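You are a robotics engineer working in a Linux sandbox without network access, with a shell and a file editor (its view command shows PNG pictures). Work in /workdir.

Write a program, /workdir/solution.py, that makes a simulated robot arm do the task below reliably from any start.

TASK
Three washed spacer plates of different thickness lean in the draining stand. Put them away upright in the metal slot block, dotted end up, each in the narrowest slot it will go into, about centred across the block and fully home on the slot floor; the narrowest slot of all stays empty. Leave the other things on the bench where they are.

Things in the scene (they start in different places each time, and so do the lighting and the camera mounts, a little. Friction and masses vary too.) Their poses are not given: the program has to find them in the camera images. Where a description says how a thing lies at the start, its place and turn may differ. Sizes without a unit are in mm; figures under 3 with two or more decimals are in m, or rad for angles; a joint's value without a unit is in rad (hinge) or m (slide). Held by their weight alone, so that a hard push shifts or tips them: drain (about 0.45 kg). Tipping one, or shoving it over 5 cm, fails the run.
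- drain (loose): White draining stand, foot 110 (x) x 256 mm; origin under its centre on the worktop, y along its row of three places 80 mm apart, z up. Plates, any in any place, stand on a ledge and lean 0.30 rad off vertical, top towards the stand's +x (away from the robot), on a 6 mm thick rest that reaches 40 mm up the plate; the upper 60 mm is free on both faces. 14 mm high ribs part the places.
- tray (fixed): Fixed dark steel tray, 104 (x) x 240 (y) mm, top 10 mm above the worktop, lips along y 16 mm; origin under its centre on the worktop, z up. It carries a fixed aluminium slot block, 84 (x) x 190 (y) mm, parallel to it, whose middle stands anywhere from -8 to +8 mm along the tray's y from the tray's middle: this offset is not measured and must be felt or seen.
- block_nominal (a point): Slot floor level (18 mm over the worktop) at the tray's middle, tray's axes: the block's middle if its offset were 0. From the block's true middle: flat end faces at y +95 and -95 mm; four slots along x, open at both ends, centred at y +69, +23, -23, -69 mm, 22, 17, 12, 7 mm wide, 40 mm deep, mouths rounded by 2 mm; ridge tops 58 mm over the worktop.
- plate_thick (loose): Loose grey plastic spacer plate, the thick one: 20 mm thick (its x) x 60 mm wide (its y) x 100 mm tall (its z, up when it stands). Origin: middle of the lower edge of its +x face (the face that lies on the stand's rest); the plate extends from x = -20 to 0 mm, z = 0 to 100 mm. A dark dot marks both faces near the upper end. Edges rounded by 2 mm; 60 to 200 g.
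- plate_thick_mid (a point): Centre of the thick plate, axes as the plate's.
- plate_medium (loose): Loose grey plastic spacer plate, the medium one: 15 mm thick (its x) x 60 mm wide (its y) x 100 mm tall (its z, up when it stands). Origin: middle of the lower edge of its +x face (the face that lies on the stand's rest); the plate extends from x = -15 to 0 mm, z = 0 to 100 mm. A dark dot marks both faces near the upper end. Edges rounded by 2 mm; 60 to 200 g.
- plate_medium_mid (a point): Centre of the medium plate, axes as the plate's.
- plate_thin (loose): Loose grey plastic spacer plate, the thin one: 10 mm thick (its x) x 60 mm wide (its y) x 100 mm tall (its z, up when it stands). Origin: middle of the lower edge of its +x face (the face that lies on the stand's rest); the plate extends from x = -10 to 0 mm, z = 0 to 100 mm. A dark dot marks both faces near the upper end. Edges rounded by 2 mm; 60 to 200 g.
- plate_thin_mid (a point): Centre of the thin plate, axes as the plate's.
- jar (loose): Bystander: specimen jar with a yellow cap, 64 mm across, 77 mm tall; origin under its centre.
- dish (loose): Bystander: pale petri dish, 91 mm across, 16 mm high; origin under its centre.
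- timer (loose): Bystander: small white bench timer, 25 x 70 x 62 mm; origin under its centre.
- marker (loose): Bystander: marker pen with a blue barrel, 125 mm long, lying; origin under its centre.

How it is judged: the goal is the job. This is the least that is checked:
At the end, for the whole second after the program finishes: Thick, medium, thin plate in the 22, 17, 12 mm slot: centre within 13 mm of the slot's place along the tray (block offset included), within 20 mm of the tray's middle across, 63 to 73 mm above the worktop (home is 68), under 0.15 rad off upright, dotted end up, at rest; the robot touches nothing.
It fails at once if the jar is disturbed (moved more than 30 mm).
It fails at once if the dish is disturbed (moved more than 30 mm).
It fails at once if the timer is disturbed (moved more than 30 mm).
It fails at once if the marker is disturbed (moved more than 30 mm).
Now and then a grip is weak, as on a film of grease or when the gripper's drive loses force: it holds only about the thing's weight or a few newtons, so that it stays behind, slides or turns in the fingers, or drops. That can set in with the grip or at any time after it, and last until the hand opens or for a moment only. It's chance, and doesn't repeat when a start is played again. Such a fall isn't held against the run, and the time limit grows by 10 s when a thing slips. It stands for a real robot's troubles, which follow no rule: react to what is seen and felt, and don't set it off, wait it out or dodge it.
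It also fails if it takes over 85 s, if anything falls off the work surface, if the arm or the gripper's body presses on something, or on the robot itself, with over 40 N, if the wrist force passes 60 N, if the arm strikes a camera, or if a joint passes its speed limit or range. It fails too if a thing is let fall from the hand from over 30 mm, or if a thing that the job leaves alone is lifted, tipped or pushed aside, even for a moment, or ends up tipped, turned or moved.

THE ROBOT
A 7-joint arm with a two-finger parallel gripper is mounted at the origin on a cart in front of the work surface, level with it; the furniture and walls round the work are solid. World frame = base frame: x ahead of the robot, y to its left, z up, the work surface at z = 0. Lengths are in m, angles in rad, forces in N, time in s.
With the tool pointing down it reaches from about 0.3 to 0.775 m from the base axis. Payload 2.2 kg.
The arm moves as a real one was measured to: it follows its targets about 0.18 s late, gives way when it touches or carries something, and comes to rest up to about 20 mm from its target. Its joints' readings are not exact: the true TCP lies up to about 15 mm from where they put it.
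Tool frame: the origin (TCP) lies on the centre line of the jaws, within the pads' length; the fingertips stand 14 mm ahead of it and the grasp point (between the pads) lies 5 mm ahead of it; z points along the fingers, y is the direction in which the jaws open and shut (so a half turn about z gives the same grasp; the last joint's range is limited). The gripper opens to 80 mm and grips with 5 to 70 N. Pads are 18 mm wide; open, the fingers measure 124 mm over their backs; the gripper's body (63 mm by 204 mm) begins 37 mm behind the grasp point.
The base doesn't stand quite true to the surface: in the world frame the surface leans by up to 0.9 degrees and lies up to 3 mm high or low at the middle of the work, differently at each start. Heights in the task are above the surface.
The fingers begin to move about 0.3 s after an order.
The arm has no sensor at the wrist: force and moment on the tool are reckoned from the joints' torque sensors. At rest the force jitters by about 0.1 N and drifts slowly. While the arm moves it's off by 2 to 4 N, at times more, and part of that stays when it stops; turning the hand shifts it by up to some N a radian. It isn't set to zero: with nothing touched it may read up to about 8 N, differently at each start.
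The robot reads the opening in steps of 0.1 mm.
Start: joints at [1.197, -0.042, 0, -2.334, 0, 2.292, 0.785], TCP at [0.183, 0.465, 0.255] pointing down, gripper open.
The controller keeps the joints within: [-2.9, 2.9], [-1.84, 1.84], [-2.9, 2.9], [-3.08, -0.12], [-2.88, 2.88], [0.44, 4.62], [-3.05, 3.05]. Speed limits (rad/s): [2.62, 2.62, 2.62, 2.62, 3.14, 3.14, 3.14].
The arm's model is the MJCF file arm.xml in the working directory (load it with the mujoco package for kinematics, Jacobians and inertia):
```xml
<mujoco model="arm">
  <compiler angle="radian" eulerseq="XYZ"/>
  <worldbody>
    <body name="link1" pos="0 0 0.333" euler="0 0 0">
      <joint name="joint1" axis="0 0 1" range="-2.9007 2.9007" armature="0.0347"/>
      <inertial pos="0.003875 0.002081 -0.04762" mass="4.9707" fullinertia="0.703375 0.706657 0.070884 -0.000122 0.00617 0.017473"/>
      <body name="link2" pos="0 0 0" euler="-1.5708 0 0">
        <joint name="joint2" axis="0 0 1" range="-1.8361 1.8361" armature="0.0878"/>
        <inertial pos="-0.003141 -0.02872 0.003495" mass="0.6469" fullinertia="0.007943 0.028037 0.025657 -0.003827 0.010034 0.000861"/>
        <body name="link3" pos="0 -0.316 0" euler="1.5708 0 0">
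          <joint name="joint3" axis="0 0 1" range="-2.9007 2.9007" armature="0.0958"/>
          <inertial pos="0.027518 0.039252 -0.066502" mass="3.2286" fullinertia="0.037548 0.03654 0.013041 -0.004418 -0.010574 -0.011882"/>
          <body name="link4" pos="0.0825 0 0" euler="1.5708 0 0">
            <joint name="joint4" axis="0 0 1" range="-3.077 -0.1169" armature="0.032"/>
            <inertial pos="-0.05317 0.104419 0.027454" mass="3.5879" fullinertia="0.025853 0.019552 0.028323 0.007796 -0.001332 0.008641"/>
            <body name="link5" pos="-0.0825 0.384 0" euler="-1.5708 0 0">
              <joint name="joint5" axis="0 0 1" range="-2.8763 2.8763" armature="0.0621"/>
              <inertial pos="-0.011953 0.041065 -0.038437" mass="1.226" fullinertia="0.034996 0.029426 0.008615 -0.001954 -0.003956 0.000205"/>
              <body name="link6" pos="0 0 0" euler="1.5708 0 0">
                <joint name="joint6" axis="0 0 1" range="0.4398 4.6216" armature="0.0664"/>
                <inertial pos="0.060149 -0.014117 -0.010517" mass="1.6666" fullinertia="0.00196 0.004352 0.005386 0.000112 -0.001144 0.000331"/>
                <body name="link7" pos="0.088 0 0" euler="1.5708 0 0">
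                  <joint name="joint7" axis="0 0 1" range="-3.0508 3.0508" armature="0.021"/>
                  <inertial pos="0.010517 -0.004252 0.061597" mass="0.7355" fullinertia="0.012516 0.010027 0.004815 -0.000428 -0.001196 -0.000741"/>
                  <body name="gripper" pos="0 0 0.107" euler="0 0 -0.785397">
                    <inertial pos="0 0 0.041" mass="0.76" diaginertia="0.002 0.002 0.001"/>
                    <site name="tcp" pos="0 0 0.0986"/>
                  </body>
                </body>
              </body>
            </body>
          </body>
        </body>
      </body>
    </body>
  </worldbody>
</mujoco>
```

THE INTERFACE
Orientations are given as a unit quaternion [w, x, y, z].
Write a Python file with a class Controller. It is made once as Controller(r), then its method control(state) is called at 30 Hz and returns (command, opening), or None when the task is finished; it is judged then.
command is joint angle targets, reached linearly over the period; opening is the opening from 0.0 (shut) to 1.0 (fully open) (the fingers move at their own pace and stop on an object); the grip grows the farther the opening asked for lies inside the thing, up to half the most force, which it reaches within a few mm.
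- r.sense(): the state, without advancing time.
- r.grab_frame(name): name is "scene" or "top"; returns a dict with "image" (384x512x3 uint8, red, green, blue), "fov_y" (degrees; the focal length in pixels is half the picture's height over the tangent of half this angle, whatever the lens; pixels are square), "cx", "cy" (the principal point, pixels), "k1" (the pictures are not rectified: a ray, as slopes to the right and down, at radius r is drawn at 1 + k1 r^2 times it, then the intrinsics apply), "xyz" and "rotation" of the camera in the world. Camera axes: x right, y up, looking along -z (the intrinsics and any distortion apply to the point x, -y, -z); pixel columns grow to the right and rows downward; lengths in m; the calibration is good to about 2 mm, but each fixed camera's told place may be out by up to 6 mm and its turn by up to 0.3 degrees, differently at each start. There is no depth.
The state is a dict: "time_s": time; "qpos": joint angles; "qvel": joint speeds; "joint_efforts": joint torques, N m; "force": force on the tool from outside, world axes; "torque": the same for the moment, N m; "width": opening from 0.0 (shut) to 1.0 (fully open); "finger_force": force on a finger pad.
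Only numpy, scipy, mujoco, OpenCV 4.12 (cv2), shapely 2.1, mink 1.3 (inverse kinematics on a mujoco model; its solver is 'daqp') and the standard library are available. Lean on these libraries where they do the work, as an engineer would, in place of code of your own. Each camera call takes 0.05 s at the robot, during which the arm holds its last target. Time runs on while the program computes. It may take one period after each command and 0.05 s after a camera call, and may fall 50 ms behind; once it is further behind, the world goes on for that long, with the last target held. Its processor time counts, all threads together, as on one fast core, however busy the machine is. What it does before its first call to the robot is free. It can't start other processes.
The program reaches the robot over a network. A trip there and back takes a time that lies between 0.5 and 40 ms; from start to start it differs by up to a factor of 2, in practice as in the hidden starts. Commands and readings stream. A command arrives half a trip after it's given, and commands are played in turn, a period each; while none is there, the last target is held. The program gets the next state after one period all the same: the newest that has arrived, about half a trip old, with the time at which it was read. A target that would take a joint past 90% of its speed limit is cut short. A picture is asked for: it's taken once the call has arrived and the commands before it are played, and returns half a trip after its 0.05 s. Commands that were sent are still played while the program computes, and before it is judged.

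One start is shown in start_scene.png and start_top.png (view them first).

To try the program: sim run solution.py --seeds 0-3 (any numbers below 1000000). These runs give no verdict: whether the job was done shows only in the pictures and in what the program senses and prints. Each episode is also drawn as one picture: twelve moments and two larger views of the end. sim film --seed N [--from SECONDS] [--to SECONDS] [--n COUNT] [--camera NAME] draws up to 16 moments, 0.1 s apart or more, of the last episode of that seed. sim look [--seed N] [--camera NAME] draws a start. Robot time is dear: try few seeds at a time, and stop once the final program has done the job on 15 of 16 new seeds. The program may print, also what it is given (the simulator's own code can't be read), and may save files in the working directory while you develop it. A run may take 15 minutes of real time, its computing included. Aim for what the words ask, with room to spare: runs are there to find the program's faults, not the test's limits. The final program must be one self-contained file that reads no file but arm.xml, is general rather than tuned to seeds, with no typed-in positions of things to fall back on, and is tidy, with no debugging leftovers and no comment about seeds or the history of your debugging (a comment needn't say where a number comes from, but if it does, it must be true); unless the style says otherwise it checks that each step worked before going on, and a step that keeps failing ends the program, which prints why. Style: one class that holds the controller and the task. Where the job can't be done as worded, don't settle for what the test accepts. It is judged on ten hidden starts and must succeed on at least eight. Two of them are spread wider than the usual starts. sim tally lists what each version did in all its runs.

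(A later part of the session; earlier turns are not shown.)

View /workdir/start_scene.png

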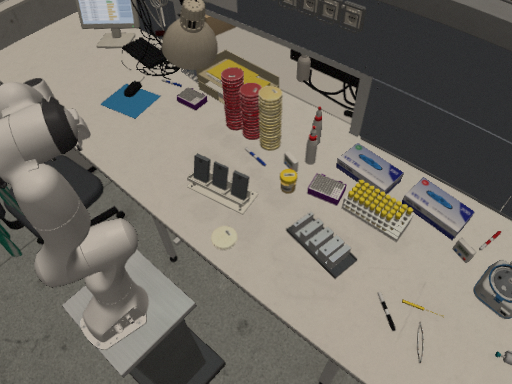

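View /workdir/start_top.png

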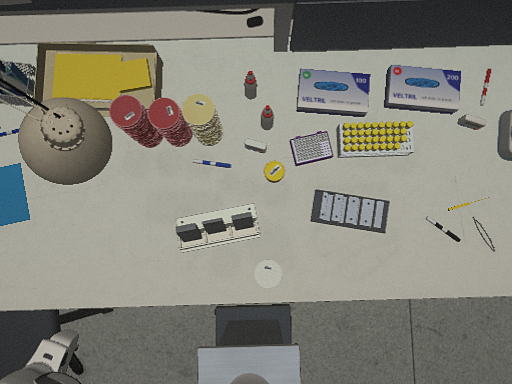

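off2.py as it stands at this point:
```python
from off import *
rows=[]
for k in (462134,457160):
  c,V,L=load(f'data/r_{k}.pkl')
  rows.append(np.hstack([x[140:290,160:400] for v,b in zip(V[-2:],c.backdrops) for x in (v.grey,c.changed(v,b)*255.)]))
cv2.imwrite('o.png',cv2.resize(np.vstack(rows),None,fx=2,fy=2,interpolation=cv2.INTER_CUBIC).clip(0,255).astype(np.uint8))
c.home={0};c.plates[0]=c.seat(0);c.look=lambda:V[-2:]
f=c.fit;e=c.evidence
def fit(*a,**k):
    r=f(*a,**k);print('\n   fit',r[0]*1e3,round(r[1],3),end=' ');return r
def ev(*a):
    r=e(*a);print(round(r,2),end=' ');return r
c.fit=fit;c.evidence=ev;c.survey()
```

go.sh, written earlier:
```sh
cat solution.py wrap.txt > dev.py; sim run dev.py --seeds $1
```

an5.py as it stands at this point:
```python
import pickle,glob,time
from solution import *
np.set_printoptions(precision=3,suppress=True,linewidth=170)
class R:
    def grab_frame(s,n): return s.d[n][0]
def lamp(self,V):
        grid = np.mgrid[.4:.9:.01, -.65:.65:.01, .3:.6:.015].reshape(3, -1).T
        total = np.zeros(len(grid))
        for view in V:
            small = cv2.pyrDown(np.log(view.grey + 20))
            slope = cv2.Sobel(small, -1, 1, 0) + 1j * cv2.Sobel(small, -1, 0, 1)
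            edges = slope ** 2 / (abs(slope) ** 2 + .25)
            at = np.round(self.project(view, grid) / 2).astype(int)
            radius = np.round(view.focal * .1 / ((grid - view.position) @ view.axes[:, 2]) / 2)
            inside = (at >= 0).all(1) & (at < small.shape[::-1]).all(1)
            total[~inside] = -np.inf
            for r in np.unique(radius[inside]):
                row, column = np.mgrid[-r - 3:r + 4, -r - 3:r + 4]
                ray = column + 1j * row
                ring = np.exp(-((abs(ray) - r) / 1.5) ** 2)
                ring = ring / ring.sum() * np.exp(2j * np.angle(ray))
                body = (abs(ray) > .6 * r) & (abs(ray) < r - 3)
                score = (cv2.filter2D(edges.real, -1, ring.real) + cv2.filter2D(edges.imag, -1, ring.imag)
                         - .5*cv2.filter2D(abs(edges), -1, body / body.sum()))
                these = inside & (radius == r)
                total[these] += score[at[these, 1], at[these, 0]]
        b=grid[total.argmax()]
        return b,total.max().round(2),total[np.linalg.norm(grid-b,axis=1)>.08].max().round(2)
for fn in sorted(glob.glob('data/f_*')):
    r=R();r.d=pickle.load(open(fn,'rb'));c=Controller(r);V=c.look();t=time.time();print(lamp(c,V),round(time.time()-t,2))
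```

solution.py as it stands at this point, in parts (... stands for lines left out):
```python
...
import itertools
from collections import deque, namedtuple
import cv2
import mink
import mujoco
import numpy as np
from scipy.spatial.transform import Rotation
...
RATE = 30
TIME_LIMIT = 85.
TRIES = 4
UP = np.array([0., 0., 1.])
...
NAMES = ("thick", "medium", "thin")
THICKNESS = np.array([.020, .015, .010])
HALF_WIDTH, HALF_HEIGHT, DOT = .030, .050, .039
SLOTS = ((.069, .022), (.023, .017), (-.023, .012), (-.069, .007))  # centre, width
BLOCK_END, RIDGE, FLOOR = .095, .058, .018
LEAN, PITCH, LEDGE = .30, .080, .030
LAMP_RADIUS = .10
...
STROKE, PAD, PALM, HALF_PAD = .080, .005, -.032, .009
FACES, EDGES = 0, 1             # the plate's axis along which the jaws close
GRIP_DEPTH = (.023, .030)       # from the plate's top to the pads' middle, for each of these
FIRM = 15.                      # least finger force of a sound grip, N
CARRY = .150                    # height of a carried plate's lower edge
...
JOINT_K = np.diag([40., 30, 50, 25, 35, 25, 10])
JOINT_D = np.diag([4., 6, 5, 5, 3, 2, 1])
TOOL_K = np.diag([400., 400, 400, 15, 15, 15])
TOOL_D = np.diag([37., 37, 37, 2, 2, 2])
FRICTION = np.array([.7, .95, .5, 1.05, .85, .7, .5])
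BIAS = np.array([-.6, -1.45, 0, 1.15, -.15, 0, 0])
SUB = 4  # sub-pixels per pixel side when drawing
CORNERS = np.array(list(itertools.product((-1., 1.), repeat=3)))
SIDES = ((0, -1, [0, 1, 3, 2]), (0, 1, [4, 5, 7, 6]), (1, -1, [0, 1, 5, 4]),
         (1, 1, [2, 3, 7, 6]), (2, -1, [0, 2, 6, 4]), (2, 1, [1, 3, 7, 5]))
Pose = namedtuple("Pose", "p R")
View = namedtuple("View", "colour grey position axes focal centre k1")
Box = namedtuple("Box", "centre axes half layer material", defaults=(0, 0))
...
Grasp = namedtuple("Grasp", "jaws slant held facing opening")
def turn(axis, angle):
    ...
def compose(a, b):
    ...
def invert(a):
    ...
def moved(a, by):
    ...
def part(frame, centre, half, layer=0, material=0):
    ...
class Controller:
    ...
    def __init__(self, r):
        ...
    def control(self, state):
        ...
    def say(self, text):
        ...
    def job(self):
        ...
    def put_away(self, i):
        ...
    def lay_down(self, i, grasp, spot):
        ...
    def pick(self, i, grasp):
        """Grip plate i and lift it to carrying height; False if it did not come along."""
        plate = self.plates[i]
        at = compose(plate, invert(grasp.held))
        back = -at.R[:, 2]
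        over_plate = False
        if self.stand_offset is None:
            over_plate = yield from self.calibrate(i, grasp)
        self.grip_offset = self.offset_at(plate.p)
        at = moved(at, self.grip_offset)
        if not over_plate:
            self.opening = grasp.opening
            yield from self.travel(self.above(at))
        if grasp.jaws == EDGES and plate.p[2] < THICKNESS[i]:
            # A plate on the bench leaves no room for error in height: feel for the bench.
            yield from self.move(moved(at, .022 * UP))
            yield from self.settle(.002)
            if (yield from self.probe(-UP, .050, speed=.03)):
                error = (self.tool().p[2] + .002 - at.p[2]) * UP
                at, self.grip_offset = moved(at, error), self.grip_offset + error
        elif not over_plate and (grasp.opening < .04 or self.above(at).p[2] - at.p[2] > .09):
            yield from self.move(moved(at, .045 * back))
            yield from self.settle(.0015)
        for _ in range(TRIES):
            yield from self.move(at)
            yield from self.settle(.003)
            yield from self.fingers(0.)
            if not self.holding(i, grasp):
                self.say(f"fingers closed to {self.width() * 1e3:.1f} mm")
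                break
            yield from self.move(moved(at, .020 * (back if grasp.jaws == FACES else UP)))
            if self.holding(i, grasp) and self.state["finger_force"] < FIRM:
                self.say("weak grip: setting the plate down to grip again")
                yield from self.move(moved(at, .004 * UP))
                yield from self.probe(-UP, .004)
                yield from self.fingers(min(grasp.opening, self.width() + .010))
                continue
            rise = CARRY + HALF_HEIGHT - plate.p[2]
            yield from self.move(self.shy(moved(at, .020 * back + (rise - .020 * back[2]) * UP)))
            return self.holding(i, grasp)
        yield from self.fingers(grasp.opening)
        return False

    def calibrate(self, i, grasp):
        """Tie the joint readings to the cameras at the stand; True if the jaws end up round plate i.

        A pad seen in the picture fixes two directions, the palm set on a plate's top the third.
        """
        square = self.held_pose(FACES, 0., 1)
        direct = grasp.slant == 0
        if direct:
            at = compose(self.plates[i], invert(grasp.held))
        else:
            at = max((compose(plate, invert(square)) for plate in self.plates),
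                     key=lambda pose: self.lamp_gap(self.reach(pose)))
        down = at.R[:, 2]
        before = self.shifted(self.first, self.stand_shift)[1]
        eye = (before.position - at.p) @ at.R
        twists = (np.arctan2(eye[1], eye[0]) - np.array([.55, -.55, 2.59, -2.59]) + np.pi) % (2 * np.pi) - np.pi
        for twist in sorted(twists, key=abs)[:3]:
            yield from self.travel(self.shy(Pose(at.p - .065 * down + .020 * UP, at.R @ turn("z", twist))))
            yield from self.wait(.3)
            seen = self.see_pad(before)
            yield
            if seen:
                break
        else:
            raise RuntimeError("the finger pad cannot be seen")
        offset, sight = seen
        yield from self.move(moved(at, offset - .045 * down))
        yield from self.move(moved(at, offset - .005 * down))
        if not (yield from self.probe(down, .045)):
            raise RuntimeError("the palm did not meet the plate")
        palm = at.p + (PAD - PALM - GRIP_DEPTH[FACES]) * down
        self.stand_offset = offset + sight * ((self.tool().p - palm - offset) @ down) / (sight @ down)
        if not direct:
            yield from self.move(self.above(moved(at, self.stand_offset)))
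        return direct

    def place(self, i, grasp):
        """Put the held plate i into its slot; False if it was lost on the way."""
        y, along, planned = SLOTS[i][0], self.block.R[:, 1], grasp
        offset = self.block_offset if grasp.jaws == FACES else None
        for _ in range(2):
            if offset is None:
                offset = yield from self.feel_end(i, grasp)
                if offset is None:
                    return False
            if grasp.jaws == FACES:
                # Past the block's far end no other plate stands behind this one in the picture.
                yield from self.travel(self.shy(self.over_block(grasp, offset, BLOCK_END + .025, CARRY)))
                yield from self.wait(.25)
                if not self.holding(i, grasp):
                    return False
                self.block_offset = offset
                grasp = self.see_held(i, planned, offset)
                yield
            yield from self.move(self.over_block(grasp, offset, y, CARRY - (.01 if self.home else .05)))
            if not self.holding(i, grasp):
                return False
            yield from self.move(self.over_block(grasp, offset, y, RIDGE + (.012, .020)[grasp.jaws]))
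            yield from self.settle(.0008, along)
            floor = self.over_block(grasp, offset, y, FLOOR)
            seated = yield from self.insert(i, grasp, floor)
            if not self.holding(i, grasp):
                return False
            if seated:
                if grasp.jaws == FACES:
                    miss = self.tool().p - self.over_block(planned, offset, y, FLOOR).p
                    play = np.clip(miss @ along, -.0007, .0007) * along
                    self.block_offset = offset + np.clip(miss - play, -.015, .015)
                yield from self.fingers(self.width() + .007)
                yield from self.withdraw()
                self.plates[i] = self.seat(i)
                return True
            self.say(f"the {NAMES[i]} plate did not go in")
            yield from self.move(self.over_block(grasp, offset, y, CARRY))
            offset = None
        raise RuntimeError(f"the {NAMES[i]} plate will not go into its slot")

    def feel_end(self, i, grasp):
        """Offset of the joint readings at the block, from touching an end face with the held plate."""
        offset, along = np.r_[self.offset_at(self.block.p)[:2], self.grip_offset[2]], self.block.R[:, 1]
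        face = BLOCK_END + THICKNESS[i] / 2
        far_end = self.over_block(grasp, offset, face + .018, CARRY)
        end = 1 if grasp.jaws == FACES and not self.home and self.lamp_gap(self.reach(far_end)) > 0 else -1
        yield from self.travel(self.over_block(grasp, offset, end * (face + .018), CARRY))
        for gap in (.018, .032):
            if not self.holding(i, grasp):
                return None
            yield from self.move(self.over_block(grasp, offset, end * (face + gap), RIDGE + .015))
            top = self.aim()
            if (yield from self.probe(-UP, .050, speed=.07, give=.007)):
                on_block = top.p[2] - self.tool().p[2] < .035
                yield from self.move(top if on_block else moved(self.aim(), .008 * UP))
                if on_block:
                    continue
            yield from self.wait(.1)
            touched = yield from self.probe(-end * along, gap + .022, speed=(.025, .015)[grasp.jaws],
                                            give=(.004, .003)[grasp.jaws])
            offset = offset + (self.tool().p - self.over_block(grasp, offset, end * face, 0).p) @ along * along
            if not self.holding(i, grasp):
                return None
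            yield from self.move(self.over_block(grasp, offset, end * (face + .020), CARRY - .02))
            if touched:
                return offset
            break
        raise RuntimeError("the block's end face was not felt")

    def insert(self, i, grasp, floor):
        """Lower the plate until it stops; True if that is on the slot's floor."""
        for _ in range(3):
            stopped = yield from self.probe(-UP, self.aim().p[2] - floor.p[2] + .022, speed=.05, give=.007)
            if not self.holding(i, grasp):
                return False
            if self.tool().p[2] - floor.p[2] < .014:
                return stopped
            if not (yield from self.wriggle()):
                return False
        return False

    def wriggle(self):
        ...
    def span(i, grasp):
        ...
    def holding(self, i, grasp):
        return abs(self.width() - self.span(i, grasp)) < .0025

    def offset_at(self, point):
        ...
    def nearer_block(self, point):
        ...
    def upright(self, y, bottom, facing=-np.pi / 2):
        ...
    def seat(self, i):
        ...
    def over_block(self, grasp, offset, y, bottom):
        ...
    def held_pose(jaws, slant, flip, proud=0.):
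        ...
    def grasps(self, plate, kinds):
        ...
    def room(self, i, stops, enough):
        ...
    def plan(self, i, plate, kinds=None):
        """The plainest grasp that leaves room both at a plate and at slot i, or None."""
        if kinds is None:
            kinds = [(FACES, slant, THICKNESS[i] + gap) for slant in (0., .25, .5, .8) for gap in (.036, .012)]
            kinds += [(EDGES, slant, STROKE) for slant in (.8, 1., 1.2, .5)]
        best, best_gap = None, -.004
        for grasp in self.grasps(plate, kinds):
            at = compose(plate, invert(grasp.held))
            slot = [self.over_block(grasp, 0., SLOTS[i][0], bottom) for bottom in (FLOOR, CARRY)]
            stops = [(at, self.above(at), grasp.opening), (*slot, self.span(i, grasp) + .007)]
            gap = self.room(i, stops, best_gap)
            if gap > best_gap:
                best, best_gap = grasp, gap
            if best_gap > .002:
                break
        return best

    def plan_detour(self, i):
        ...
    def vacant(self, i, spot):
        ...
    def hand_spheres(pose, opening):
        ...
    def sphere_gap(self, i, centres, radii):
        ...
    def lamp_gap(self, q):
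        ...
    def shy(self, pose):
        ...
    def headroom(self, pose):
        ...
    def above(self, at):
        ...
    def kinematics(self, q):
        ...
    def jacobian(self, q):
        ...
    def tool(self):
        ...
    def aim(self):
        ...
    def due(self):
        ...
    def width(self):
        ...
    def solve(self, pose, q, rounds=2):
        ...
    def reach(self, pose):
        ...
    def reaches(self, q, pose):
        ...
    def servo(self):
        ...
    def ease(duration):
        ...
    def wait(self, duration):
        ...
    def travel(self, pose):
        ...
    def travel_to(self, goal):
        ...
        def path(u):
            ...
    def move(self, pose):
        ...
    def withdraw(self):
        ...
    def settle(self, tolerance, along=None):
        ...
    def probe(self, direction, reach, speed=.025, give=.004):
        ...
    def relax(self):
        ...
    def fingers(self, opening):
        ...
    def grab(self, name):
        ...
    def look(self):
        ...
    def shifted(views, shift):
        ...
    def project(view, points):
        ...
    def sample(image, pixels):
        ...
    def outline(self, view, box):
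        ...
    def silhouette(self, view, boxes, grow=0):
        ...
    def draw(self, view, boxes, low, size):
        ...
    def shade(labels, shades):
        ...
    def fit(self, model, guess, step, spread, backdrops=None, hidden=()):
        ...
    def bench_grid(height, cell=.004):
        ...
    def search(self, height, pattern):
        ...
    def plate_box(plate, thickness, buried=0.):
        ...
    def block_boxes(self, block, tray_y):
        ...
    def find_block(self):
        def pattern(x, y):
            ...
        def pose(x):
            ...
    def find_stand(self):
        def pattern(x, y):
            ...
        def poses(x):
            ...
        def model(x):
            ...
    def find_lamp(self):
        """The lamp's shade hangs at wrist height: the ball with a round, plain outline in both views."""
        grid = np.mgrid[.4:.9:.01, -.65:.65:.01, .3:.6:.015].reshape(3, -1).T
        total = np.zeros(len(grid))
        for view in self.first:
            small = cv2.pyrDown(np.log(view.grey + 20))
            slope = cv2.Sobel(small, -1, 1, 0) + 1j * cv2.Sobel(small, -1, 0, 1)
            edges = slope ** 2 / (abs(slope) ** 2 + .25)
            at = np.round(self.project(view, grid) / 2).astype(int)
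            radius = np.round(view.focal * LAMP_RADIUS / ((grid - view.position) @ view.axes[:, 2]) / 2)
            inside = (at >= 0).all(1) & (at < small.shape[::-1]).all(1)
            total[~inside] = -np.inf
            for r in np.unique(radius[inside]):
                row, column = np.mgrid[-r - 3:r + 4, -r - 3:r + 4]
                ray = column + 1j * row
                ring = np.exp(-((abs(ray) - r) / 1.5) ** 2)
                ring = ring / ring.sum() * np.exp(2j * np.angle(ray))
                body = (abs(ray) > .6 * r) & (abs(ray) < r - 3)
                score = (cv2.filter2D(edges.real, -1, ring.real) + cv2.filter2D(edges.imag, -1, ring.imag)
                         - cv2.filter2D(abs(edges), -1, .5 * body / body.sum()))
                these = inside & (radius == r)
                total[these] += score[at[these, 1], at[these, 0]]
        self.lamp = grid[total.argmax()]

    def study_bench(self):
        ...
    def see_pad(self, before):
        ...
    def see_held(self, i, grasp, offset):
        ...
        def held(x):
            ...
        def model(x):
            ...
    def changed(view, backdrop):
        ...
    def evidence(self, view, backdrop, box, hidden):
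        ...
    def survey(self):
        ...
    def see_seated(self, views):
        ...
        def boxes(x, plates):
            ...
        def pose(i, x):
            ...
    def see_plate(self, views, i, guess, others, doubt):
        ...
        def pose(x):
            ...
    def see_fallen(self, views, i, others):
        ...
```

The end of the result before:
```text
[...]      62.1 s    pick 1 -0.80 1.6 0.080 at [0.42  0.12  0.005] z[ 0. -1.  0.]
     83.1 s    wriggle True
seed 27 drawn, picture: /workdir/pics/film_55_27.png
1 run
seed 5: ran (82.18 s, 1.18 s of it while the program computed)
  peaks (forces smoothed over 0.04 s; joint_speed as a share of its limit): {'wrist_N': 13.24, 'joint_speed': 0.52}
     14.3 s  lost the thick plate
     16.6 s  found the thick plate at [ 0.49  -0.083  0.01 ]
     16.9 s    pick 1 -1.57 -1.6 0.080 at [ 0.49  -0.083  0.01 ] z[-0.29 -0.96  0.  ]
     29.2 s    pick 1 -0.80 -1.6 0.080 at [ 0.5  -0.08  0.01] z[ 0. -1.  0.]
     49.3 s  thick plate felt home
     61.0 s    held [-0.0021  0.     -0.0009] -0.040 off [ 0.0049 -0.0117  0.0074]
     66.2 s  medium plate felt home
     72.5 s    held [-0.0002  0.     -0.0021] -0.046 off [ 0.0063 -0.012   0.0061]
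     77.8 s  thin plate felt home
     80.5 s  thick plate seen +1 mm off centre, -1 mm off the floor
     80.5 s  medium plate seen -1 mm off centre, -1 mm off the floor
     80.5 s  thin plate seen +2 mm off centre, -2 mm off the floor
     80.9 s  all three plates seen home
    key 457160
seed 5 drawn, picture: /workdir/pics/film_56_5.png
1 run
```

```bash
cd /workdir; python - <<'E'
s=open('solution.py').read()
def rep(a,b):
    global s
    assert a in s,a
    s=s.replace(a,b)
rep("return abs(self.width() - self.span(i, grasp)) < .0025","return self.width() > self.span(i, grasp) - .0025")
a=s.index("        for _ in range(TRIES):\n            yield from self.move(at)");b=s.index("    def calibrate(")
s=s[:a]+'''        free = back if grasp.jaws == FACES else UP
        for _ in range(TRIES):
            yield from self.move(at)
            yield from self.settle(.003)
            yield from self.fingers(0.)
            if abs(self.width() - self.span(i, grasp)) > .0025:
                self.say(f"the fingers closed to {self.width() * 1e3:.1f} mm")
                k = np.argmin(abs(THICKNESS - self.width()))
                if abs(THICKNESS[k] - self.width()) < .001 and k not in self.home:  # taken for another plate
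                    self.plates[i], self.plates[k] = self.plates[k], self.plates[i]
                break
            yield from self.move(moved(at, .020 * free))
            if self.holding(i, grasp) and self.state["finger_force"] < FIRM:
                self.say("weak grip: setting the plate down to grip again")
                yield from self.probe(-free, .020, speed=.04)
                yield from self.fingers(self.width() + .010)
                continue
            rise = CARRY + HALF_HEIGHT - plate.p[2] - .020 * free[2]
            yield from self.move(self.shy(moved(self.aim(), rise * UP)))
            return self.holding(i, grasp)
        yield from self.fingers(grasp.opening)
        return False

'''+s[b:]
a=s.index("        for gap in (.018, .032):");b=s.index("    def insert(")
s=s[:a]+'''        for attempt, gap in enumerate((.018, .032, .032)):
            if not self.holding(i, grasp):
                return None
            top = self.over_block(grasp, offset, end * (face + gap), RIDGE + .015)
            yield from self.move(top)
            if (yield from self.probe(-UP, .050, speed=.07, give=.007)):
                on_block = attempt == 0 and top.p[2] - self.tool().p[2] < .035
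                yield from self.move(top if on_block else moved(self.aim(), .008 * UP))
                if on_block:
                    continue
            yield from self.wait(.1)
            touched = yield from self.probe(-end * along, gap + .022, speed=(.025, .018)[grasp.jaws],
                                            give=(.004, .003)[grasp.jaws])
            miss = (self.tool().p - self.over_block(grasp, offset, end * face, 0).p) @ along
            if not self.holding(i, grasp):
                return None
            yield from self.move(self.over_block(grasp, offset, end * (face + .025), CARRY - .02))
            if touched:
                return offset + miss * along
        raise RuntimeError("the block's end face was not felt")

'''+s[b:]
rep("offset = yield from self.feel_end(i, grasp)","offset = yield from self.feel_end(i, planned)")
rep("floor.p[2] + .022, speed","floor.p[2] + .030, speed")
open('solution.py','w').write(s)
E
cat > off2.py <<'E'
import pickle,glob
from solution import *
np.set_printoptions(precision=3,suppress=True,linewidth=170)
class R:
    def grab_frame(s,n): return s.d[n][0]
r=R();r.d=pickle.load(open(sorted(glob.glob('data/f_*'))[0],'rb'));c=Controller(r);V=c.look()
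def yellow(v): x=v.colour;return np.float32((x[...,0]>1.8*x[...,2])&(x[...,1]>1.5*x[...,2])&(x[...,1]>70))
Y=[yellow(v) for v in V]
for z in np.arange(.04,.16,.01):
    g=np.mgrid[.66:.9:.003,-.55:-.2:.003,z:z+.001].reshape(3,-1).T
    m=c.sample(Y[0],c.project(V[0],g))*c.sample(Y[1],c.project(V[1],g))>.5
    print(round(z,2),m.sum(),g[m].min(0) if m.any() else'',g[m].max(0) if m.any() else '')
E
python off2.py
cat > h.txt <<'E'
B2=Controller
class Controller(B2):
    n=0
    def pick(s,i,g):
        s.n+=1
        if s.n==1:   # really grip shallower and turned, as after a slip
            g=g._replace(held=compose(Pose(np.array([0,0,PAD]),turn('y',.3)),moved(g.held,np.array([0,0,.012-PAD]))),slant=.01)
        if s.n==2:   # leave the plate behind
            f=s.fingers
            def weak(o):
                yield from f(o)
                s.opening=s.width()+.002
                yield from s.wait(.4)
                s.state=dict(s.state,width=THICKNESS[i]/STROKE);s.fingers=f
            s.fingers=weak;global FIRM;FIRM=-1
            yield from super().pick(i,g);FIRM=15;s.opening=0;return False
        return (yield from super().pick(i,g))
    def see_held(s,i,g,o):
        r=super().see_held(i,g,o)
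        if s.n==3: r=r._replace(held=moved(r.held,np.array([.012,0,0])))
        return r
E
sh go.sh 7 h.txt
```

```text
0.04 764 [ 0.777 -0.496  0.04 ] [ 0.84  -0.316  0.04 ]
0.05 835 [ 0.771 -0.499  0.05 ] [ 0.84  -0.313  0.05 ]
0.06 939 [ 0.762 -0.52   0.06 ] [ 0.837 -0.31   0.06 ]
0.07 1056 [ 0.753 -0.52   0.07 ] [ 0.834 -0.31   0.07 ]
0.08 1068 [ 0.747 -0.517  0.08 ] [ 0.831 -0.31   0.08 ]
0.09 1062 [ 0.741 -0.514  0.09 ] [ 0.828 -0.313  0.09 ]
0.1 1036 [ 0.738 -0.511  0.1  ] [ 0.825 -0.316  0.1  ]
0.11 918 [ 0.738 -0.505  0.11 ] [ 0.819 -0.319  0.11 ]
0.12 787 [ 0.735 -0.502  0.12 ] [ 0.81  -0.325  0.12 ]
0.13 660 [ 0.735 -0.484  0.13 ] [ 0.804 -0.325  0.13 ]
0.14 584 [ 0.732 -0.478  0.14 ] [ 0.792 -0.328  0.14 ]
0.15 479 [ 0.729 -0.472  0.15 ] [ 0.786 -0.331  0.15 ]
seed 7: ran (75.38 s, 1.37 s of it while the program computed)
  peaks (forces smoothed over 0.04 s; joint_speed as a share of its limit): {'wrist_N': 12.0, 'joint_speed': 0.6}
      1.1 s    pick 0 0.01 -1.6 0.056 at [0.482 0.035 0.08 ] z[ 0.29 -0.07  0.96]
     17.4 s    held [0.0117 0.     0.0075] 0.284 off [ 0.0093 -0.0046  0.005 ]
     21.9 s    wriggle True
     24.9 s  thick plate felt home
     29.8 s  lost the medium plate
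     31.6 s  thick plate seen -3 mm off centre, -1 mm off the floor
     38.2 s    held [-0.0002  0.      0.0014] -0.053 off [ 0.0074 -0.0067  0.0152]
     44.2 s  medium plate felt home
     50.3 s    held [-0.0111  0.     -0.0151] -0.057 off [-0.0052 -0.0087  0.0185]
     55.6 s  thin plate felt home
     58.1 s  thick plate seen -3 mm off centre, -1 mm off the floor
     58.1 s  medium plate seen -12 mm off centre, -2 mm off the floor
     58.1 s  thin plate seen -0 mm off centre, -3 mm off the floor
     58.4 s    pick 0 -0.80 -1.6 0.027 at [ 0.49  -0.204  0.066] z[ 0.   -0.01  1.  ]
     65.8 s    held [-0.0017  0.      0.0011] -0.060 off [ 0.0054 -0.007   0.0036]
     71.1 s  medium plate felt home
     73.7 s  thick plate seen -3 mm off centre, -0 mm off the floor
     73.7 s  medium plate seen +5 mm off centre, -2 mm off the floor
     73.7 s  thin plate seen +0 mm off centre, -3 mm off the floor
     74.1 s  all three plates seen home
    key 472539
seed 7 drawn, picture: /workdir/pics/film_57_7.png
1 run
```

```bash
cd /workdir; python - <<'E'
s=open('an5.py').read()
s=s[:s.index("for fn in")].replace("def lamp(self,V):","def lamp(self,V,a,b_,w,mn):").replace("+ .25)","+ a)").replace(".5*cv2","b_*cv2").replace("/ 1.5)","/ w)").replace("total = np.zeros(len(grid))","total = np.zeros(len(grid))+mn").replace("total[these] += score[at[these, 1], at[these, 0]]","sc=score[at[these, 1], at[these, 0]];total[these] = np.minimum(total[these],sc) if mn else total[these]+sc")
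s+='''
Vs=[]
for fn in sorted(glob.glob('data/f_*')):
    r=R();r.d=pickle.load(open(fn,'rb'));c=Controller(r);Vs.append(c.look())
for p in [(.25,.5,1.5,0),(.25,1,1.5,0),(.1,.5,1.5,0),(.1,1,1.5,0),(.05,.7,1.5,0),(.1,.7,1.,0),(.1,.7,1.5,9),(.25,.5,1.5,9)]:
    o=[lamp(c,V,*p) for V in Vs];P=np.array([x[0] for x in o]);m=np.array([x[1]-x[2] for x in o]);print(p,P.mean(0),P.std(0),np.sort(m)[:4],m.mean().round(2),np.mean([x[1] for x in o]).round(2))
'''
exec(s)
E
sed -i 's/for gap in (.036, .012)\]/for gap in (.036, .010)]/' solution.py; sed -n 70,470p solution.py; awk 'length>120' solution.py
```

```text
(0.25, 0.5, 1.5, 0) [0.725 0.396 0.408] [0.006 0.009 0.013] [0.02 0.04 0.04 0.04] 0.13 0.37
(0.25, 1, 1.5, 0) [0.52  0.245 0.369] [0.164 0.455 0.031] [0.   0.01 0.01 0.01] 0.06 0.2
(0.1, 0.5, 1.5, 0) [0.695 0.418 0.404] [0.093 0.049 0.019] [0.01 0.02 0.03 0.04] 0.1 0.36
(0.1, 1, 1.5, 0) [0.499 0.257 0.366] [0.154 0.461 0.029] [0.01 0.01 0.01 0.02] 0.08 0.21
(0.05, 0.7, 1.5, 0) [0.514 0.246 0.372] [0.166 0.469 0.03 ] [0.   0.   0.01 0.01] 0.06 0.24
(0.1, 0.7, 1.0, 0) [0.662 0.241 0.384] [0.156 0.41  0.027] [0.01 0.01 0.02 0.02] 0.06 0.3
(0.1, 0.7, 1.5, 9) [0.486 0.332 0.37 ] [0.143 0.407 0.022] [0.   0.01 0.01 0.01] 0.04 0.09
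(0.25, 0.5, 1.5, 9) [0.568 0.401 0.387] [0.153 0.223 0.026] [0. 0. 0. 0.] 0.02 0.12

def moved(a, by):
    return Pose(a.p + by, a.R)


def part(frame, centre, half, layer=0, material=0):
    return Box(frame.p + frame.R @ centre, frame.R, np.array(half), layer, material)


class Controller:
    """The job is one generator that yields once per period; a failed step raises RuntimeError."""

    def __init__(self, r):
        self.robot = r
        self.model = mujoco.MjModel.from_xml_path("arm.xml")
        self.data = mujoco.MjData(self.model)
        self.ik_state = mink.Configuration(self.model)
        self.ik_tool = mink.FrameTask("tcp", "site", 1., .3)
        self.ik_elbow = mink.PostureTask(self.model, [0, 0, .02, 0, 0, 0, 0])
        self.ik_elbow.set_target(np.zeros(7))
        self.trim = BIAS.copy()
        self.soft = False           # no error feedback: the arm gives way
        self.pressing = False       # no error feedback along the vertical
        self.opening = STROKE
        self.stand_offset = None    # joint readings less camera place, at the stand
        self.block_offset = None    # the same at the block
        self.grip_offset = None     # the same where the held plate was gripped
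        self.home = set()
        self.steps = self.job()

    def control(self, state):
        self.state = state
        try:
            next(self.steps)
        except StopIteration:
            return None
        except RuntimeError as reason:
            self.say(f"giving up: {reason}")
            return None
        return self.servo(), self.opening / STROKE

    def say(self, text):
        print(f"{self.state['time_s']:5.1f} s  {text}")

    # ------------------------------------------------------------------ the job

    def job(self):
        self.q_park = self.q_ref = np.array(self.state["qpos"])
        self.history = deque([self.q_ref] * 5, 5)
        self.first = self.look()
        self.find_block()
        self.find_stand()
        self.find_lamp()
        self.study_bench()
        yield
        tries = [0, 0, 0]
        while len(self.home) < 3:
            for i in sorted({0, 1, 2} - self.home):
                tries[i] += 1
                if tries[i] > TRIES:
                    raise RuntimeError(f"the {NAMES[i]} plate is not home after {TRIES} tries")
                if not (yield from self.put_away(i)):
                    self.say(f"lost the {NAMES[i]} plate")
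                    break
                self.home.add(i)
                self.say(f"{NAMES[i]} plate felt home")
            if len(self.home) == 3 and self.state["time_s"] > TIME_LIMIT - 6:
                self.say("no time left for a last look")
                return
            yield from self.withdraw()
            yield from self.travel_to(self.q_park)
            yield from self.wait(.2)
            self.survey()
            yield
        self.say("all three plates seen home")

    def put_away(self, i):
        """Take plate i from where it is to its slot; False if it was lost on the way."""
        grasp = self.plan(i, self.plates[i])
        if grasp is None:
            grasp, spot, regrasp = self.plan_detour(i)
            if not ((yield from self.pick(i, grasp)) and (yield from self.lay_down(i, grasp, spot))):
                return False
            grasp = regrasp
        return (yield from self.pick(i, grasp)) and (yield from self.place(i, grasp))

    def lay_down(self, i, grasp, spot):
        """Set the held plate down on the bench at the given pose; False if it was lost on the way."""
        at = moved(compose(spot, invert(grasp.held)), self.grip_offset)
        yield from self.travel(moved(at, self.headroom(at) * UP + .02 * UP))
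        yield from self.move(moved(at, .018 * UP))
        landed = yield from self.probe(-UP, .040, speed=.04)
        held = self.holding(i, grasp)
        if held and not landed:
            raise RuntimeError("the bench was not felt under the plate")
        yield from self.fingers(grasp.opening)
        yield from self.withdraw()
        self.plates[i] = spot
        return held

    def pick(self, i, grasp):
        """Grip plate i and lift it to carrying height; False if it did not come along."""
        plate = self.plates[i]
        at = compose(plate, invert(grasp.held))
        back = -at.R[:, 2]
        over_plate = False
        if self.stand_offset is None:
            over_plate = yield from self.calibrate(i, grasp)
        self.grip_offset = self.offset_at(plate.p)
        at = moved(at, self.grip_offset)
        if not over_plate:
            self.opening = grasp.opening
            yield from self.travel(self.above(at))
        if grasp.jaws == EDGES and plate.p[2] < THICKNESS[i]:
            # A plate on the bench leaves no room for error in height: feel for the bench.
            yield from self.move(moved(at, .022 * UP))
            yield from self.settle(.002)
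            if (yield from self.probe(-UP, .050, speed=.03)):
                error = (self.tool().p[2] + .002 - at.p[2]) * UP
                at, self.grip_offset = moved(at, error), self.grip_offset + error
        elif not over_plate and (grasp.opening < .04 or self.above(at).p[2] - at.p[2] > .09):
            yield from self.move(moved(at, .045 * back))
            yield from self.settle(.0015)
        free = back if grasp.jaws == FACES else UP
        for _ in range(TRIES):
            yield from self.move(at)
            yield from self.settle(.003)
            yield from self.fingers(0.)
            if abs(self.width() - self.span(i, grasp)) > .0025:
                self.say(f"the fingers closed to {self.width() * 1e3:.1f} mm")
                k = np.argmin(abs(THICKNESS - self.width()))
                if abs(THICKNESS[k] - self.width()) < .001 and k not in self.home:  # taken for another plate
                    self.plates[i], self.plates[k] = self.plates[k], self.plates[i]
                break
            yield from self.move(moved(at, .020 * free))
            if self.holding(i, grasp) and self.state["finger_force"] < FIRM:
                self.say("weak grip: setting the plate down to grip again")
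                yield from self.probe(-free, .020, speed=.04)
                yield from self.fingers(self.width() + .010)
                continue
            rise = CARRY + HALF_HEIGHT - plate.p[2] - .020 * free[2]
            yield from self.move(self.shy(moved(self.aim(), rise * UP)))
            return self.holding(i, grasp)
        yield from self.fingers(grasp.opening)
        return False

    def calibrate(self, i, grasp):
        """Tie the joint readings to the cameras at the stand; True if the jaws end up round plate i.

        A pad seen in the picture fixes two directions, the palm set on a plate's top the third.
        """
        square = self.held_pose(FACES, 0., 1)
        direct = grasp.slant == 0
        if direct:
            at = compose(self.plates[i], invert(grasp.held))
        else:
            at = max((compose(plate, invert(square)) for plate in self.plates),
                     key=lambda pose: self.lamp_gap(self.reach(pose)))
        down = at.R[:, 2]
        before = self.shifted(self.first, self.stand_shift)[1]
        eye = (before.position - at.p) @ at.R
        twists = (np.arctan2(eye[1], eye[0]) - np.array([.55, -.55, 2.59, -2.59]) + np.pi) % (2 * np.pi) - np.pi
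        for twist in sorted(twists, key=abs)[:3]:
            yield from self.travel(self.shy(Pose(at.p - .065 * down + .020 * UP, at.R @ turn("z", twist))))
            yield from self.wait(.3)
            seen = self.see_pad(before)
            yield
            if seen:
                break
        else:
            raise RuntimeError("the finger pad cannot be seen")
        offset, sight = seen
        yield from self.move(moved(at, offset - .045 * down))
        yield from self.move(moved(at, offset - .005 * down))
        if not (yield from self.probe(down, .045)):
            raise RuntimeError("the palm did not meet the plate")
        palm = at.p + (PAD - PALM - GRIP_DEPTH[FACES]) * down
        self.stand_offset = offset + sight * ((self.tool().p - palm - offset) @ down) / (sight @ down)
        if not direct:
            yield from self.move(self.above(moved(at, self.stand_offset)))
        return direct

    def place(self, i, grasp):
        """Put the held plate i into its slot; False if it was lost on the way."""
        y, along, planned = SLOTS[i][0], self.block.R[:, 1], grasp
        offset = self.block_offset if grasp.jaws == FACES else None
        for _ in range(2):
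            if offset is None:
                offset = yield from self.feel_end(i, planned)
                if offset is None:
                    return False
            if grasp.jaws == FACES:
                # Past the block's far end no other plate stands behind this one in the picture.
                yield from self.travel(self.shy(self.over_block(grasp, offset, BLOCK_END + .025, CARRY)))
                yield from self.wait(.25)
                if not self.holding(i, grasp):
                    return False
                self.block_offset = offset
                grasp = self.see_held(i, planned, offset)
                yield
            yield from self.move(self.over_block(grasp, offset, y, CARRY - (.01 if self.home else .05)))
            if not self.holding(i, grasp):
                return False
            yield from self.move(self.over_block(grasp, offset, y, RIDGE + (.012, .020)[grasp.jaws]))
            yield from self.settle(.0008, along)
            floor = self.over_block(grasp, offset, y, FLOOR)
            seated = yield from self.insert(i, grasp, floor)
            if not self.holding(i, grasp):
                return False
            if seated:
                if grasp.jaws == FACES:
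                    miss = self.tool().p - self.over_block(planned, offset, y, FLOOR).p
                    play = np.clip(miss @ along, -.0007, .0007) * along
                    self.block_offset = offset + np.clip(miss - play, -.015, .015)
                yield from self.fingers(self.width() + .007)
                yield from self.withdraw()
                self.plates[i] = self.seat(i)
                return True
            self.say(f"the {NAMES[i]} plate did not go in")
            yield from self.move(self.over_block(grasp, offset, y, CARRY))
            offset = None
        raise RuntimeError(f"the {NAMES[i]} plate will not go into its slot")

    def feel_end(self, i, grasp):
        """Offset of the joint readings at the block, from touching an end face with the held plate."""
        offset, along = np.r_[self.offset_at(self.block.p)[:2], self.grip_offset[2]], self.block.R[:, 1]
        face = BLOCK_END + THICKNESS[i] / 2
        far_end = self.over_block(grasp, offset, face + .018, CARRY)
        end = 1 if grasp.jaws == FACES and not self.home and self.lamp_gap(self.reach(far_end)) > 0 else -1
        yield from self.travel(self.over_block(grasp, offset, end * (face + .018), CARRY))
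        for attempt, gap in enumerate((.018, .032, .032)):
            if not self.holding(i, grasp):
                return None
            top = self.over_block(grasp, offset, end * (face + gap), RIDGE + .015)
            yield from self.move(top)
            if (yield from self.probe(-UP, .050, speed=.07, give=.007)):
                on_block = attempt == 0 and top.p[2] - self.tool().p[2] < .035
                yield from self.move(top if on_block else moved(self.aim(), .008 * UP))
                if on_block:
                    continue
            yield from self.wait(.1)
            touched = yield from self.probe(-end * along, gap + .022, speed=(.025, .018)[grasp.jaws],
                                            give=(.004, .003)[grasp.jaws])
            miss = (self.tool().p - self.over_block(grasp, offset, end * face, 0).p) @ along
            if not self.holding(i, grasp):
                return None
            yield from self.move(self.over_block(grasp, offset, end * (face + .025), CARRY - .02))
            if touched:
                return offset + miss * along
        raise RuntimeError("the block's end face was not felt")

    def insert(self, i, grasp, floor):
        """Lower the plate until it stops; True if that is on the slot's floor."""
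        for _ in range(3):
            stopped = yield from self.probe(-UP, self.aim().p[2] - floor.p[2] + .030, speed=.05, give=.007)
            if not self.holding(i, grasp):
                return False
            if self.tool().p[2] - floor.p[2] < .014:
                return stopped
            if not (yield from self.wriggle()):
                return False
        return False

    def wriggle(self):
        """Slide the plate to and fro under a light load; True once it has sunk."""
        start, sunk = self.tool(), False
        self.soft, self.pressing = False, True
        for t in np.arange(1, 5 * RATE) / RATE:
            sideways = (.002 + .0016 * t) * np.sin(3.8 * t) * self.block.R[:, 1]
            pose = Pose(start.p + sideways - min(.008, .03 * t) * UP, turn("z", .02 * np.sin(6.5 * t)) @ start.R)
            self.q_ref = self.solve(pose, self.q_ref)
            yield
            sunk = start.p[2] - self.tool().p[2] > .0035
            if sunk:
                break
        self.pressing = False
        yield from self.relax()
        return sunk

    @staticmethod
    def span(i, grasp):
        return THICKNESS[i] if grasp.jaws == FACES else 2 * HALF_WIDTH

    def holding(self, i, grasp):
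        return self.width() > self.span(i, grasp) - .0025

    def offset_at(self, point):
        """The offset of the joint readings measured nearest to a point."""
        if self.block_offset is not None and self.nearer_block(point):
            return self.block_offset
        return np.zeros(3) if self.stand_offset is None else self.stand_offset

    def nearer_block(self, point):
        return np.linalg.norm(point - self.block.p) < np.linalg.norm(point - self.stand.p)

    def upright(self, y, bottom, facing=-np.pi / 2):
        return compose(self.block, Pose(np.array([0, y, bottom + HALF_HEIGHT]), turn("z", facing)))

    def seat(self, i):
        return self.upright(SLOTS[i][0], FLOOR)

    def over_block(self, grasp, offset, y, bottom):
        """Tool pose, in joint readings, that has the held plate upright at y along the block."""
        return moved(compose(self.upright(y, bottom, grasp.facing), invert(grasp.held)), offset)

    # ------------------------------------------------------------------ grasps and clearance

    @staticmethod
    def held_pose(jaws, slant, flip, proud=0.):
        """The plate in the tool frame, for a hand slanted from the plate's z about the jaws' axis."""
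        closing, across = np.eye(3)[jaws] * flip, np.eye(3)[1 - jaws]
        forward = -np.cos(slant) * UP - np.sin(slant) * across
        aside = .020 * np.sin(slant) if jaws == FACES else proud * np.sign(slant)
        pads = (HALF_HEIGHT - GRIP_DEPTH[jaws]) * np.sign(np.cos(slant).round(3)) * UP + aside * across
        return invert(Pose(pads - PAD * forward, np.column_stack([np.cross(closing, forward), closing, forward])))

    def grasps(self, plate, kinds):
        """The grasps of the given kinds (jaws, slant, opening) that come at a plate from above."""
        for jaws, size, opening in kinds:
            for slant, flip in itertools.product(sorted({size, -size}), (1, -1)):
                at = compose(plate, invert(self.held_pose(jaws, slant, flip)))
                if at.R[2, 2] > -np.cos(.85):
                    continue
                tips = at.p[2] + (PAD + HALF_PAD) * at.R[2, 2] - HALF_PAD * abs(at.R[2, 0])
                held = self.held_pose(jaws, slant, flip, max(0., .002 - tips))
                for facing in (-flip * np.pi / 2, flip * np.pi / 2):
                    yield Grasp(jaws, slant, held, facing, opening)

    def room(self, i, stops, enough):
        """Least clearance over stops (tool down, tool raised, opening); the arm's too if the hand has enough."""
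        gap = 1.
        for down, raised, opening in stops:
            gap = min(gap, *(self.sphere_gap(i, *self.hand_spheres(pose, opening)) for pose in (down, raised)))
            if gap <= enough:
                return gap
        for down, raised, _ in stops:
            high = self.reach(raised)
            low = self.solve(down, high, 20)
            if not (self.reaches(high, raised) and self.reaches(low, down) and np.abs(high - low).max() < 1.):
                return -1.
            gap = min(gap, self.lamp_gap(high), self.lamp_gap(low))
        return gap

    def plan(self, i, plate, kinds=None):
        """The plainest grasp that leaves room both at a plate and at slot i, or None."""
        if kinds is None:
            kinds = [(FACES, slant, THICKNESS[i] + gap) for slant in (0., .25, .5, .8) for gap in (.036, .010)]
            kinds += [(EDGES, slant, STROKE) for slant in (.8, 1., 1.2, .5)]
        best, best_gap = None, -.004
        for grasp in self.grasps(plate, kinds):
            at = compose(plate, invert(grasp.held))
            slot = [self.over_block(grasp, 0., SLOTS[i][0], bottom) for bottom in (FLOOR, CARRY)]
            stops = [(at, self.above(at), grasp.opening), (*slot, self.span(i, grasp) + .007)]
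            gap = self.room(i, stops, best_gap)
            if gap > best_gap:
                best, best_gap = grasp, gap
            if best_gap > .002:
                break
        return best

    def plan_detour(self, i):
        """For an awkward plate: a first grasp, a clear spot to lay it flat on, and the grasp from there."""
        plate = self.plates[i]
        kinds = [(EDGES, slant, STROKE) for slant in (np.pi / 2, 1.2, 1.95, .8, 2.35)]
        places = sorted(np.mgrid[.38:.63:.04, -.52:.4:.04].reshape(2, -1).T,
                        key=lambda place: np.linalg.norm(place - plate.p[:2]))
        for grasp in itertools.islice(self.grasps(plate, kinds), 0, None, 2):
            at = compose(plate, invert(grasp.held))
            if self.room(i, [(at, self.above(at), grasp.opening)], 0.) <= 0:
                continue
            for place, yaw, side in itertools.product(places, (0., -.8, .8, -1.57, 1.57), (0, np.pi)):
                spot = Pose(np.array([*place, THICKNESS[i] / 2]),
                            turn("z", yaw) @ turn("y", np.pi / 2) @ turn("z", side))
                down = compose(spot, invert(grasp.held))
                if down.R[2, 2] > -np.cos(.85) or not self.vacant(i, spot):
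                    continue
                if self.room(i, [(down, self.above(down), grasp.opening)], -.004) > -.004:
                    regrasp = self.plan(i, spot, [(EDGES, .8, STROKE)])
                    if regrasp:
                        return grasp, spot, regrasp
        raise RuntimeError(f"there is no room to grasp the {NAMES[i]} plate as it lies")

    def vacant(self, i, spot):
        """Whether the bench is bare under and round a plate lying flat at this pose."""
        points = spot.p + np.mgrid[0:1, -.03:.031:.03, -.05:.051:.025].reshape(3, -1).T @ spot.R.T
        return self.sphere_gap(i, points + .020 * UP, np.full(len(points), .022)) > 0

    @staticmethod
    def hand_spheres(pose, opening):
        """Centres and radii of spheres that fill the fingers, the hand and the wrist above it."""
        spheres = [(x, side * (opening / 2 + r), z, r) for side in (-1, 1)
                   for x, z, r in ((-.004, .009, .005), (.004, .009, .005), (0, -.007, .008), (0, -.022, .011))]
        spheres += [(x, y, z, .012) for x in (-.0195, 0, .0195) for y in np.linspace(-.09, .09, 13)
                    for z in (-.044, -.065, -.086)]
        spheres += [(0, 0, z, .048) for z in (-.13, -.17, -.21, -.245)] + [(0, .05, -.125, .04)]
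        spheres = np.array(spheres)
        return pose.p + spheres[:, :3] @ pose.R.T, spheres[:, 3]

    def sphere_gap(self, i, centres, radii):
        """Room between spheres and the things on the bench, except plate i."""
        solid = [part(self.block, (0, 0, RIDGE / 2), (.042, BLOCK_END, RIDGE / 2)),
```

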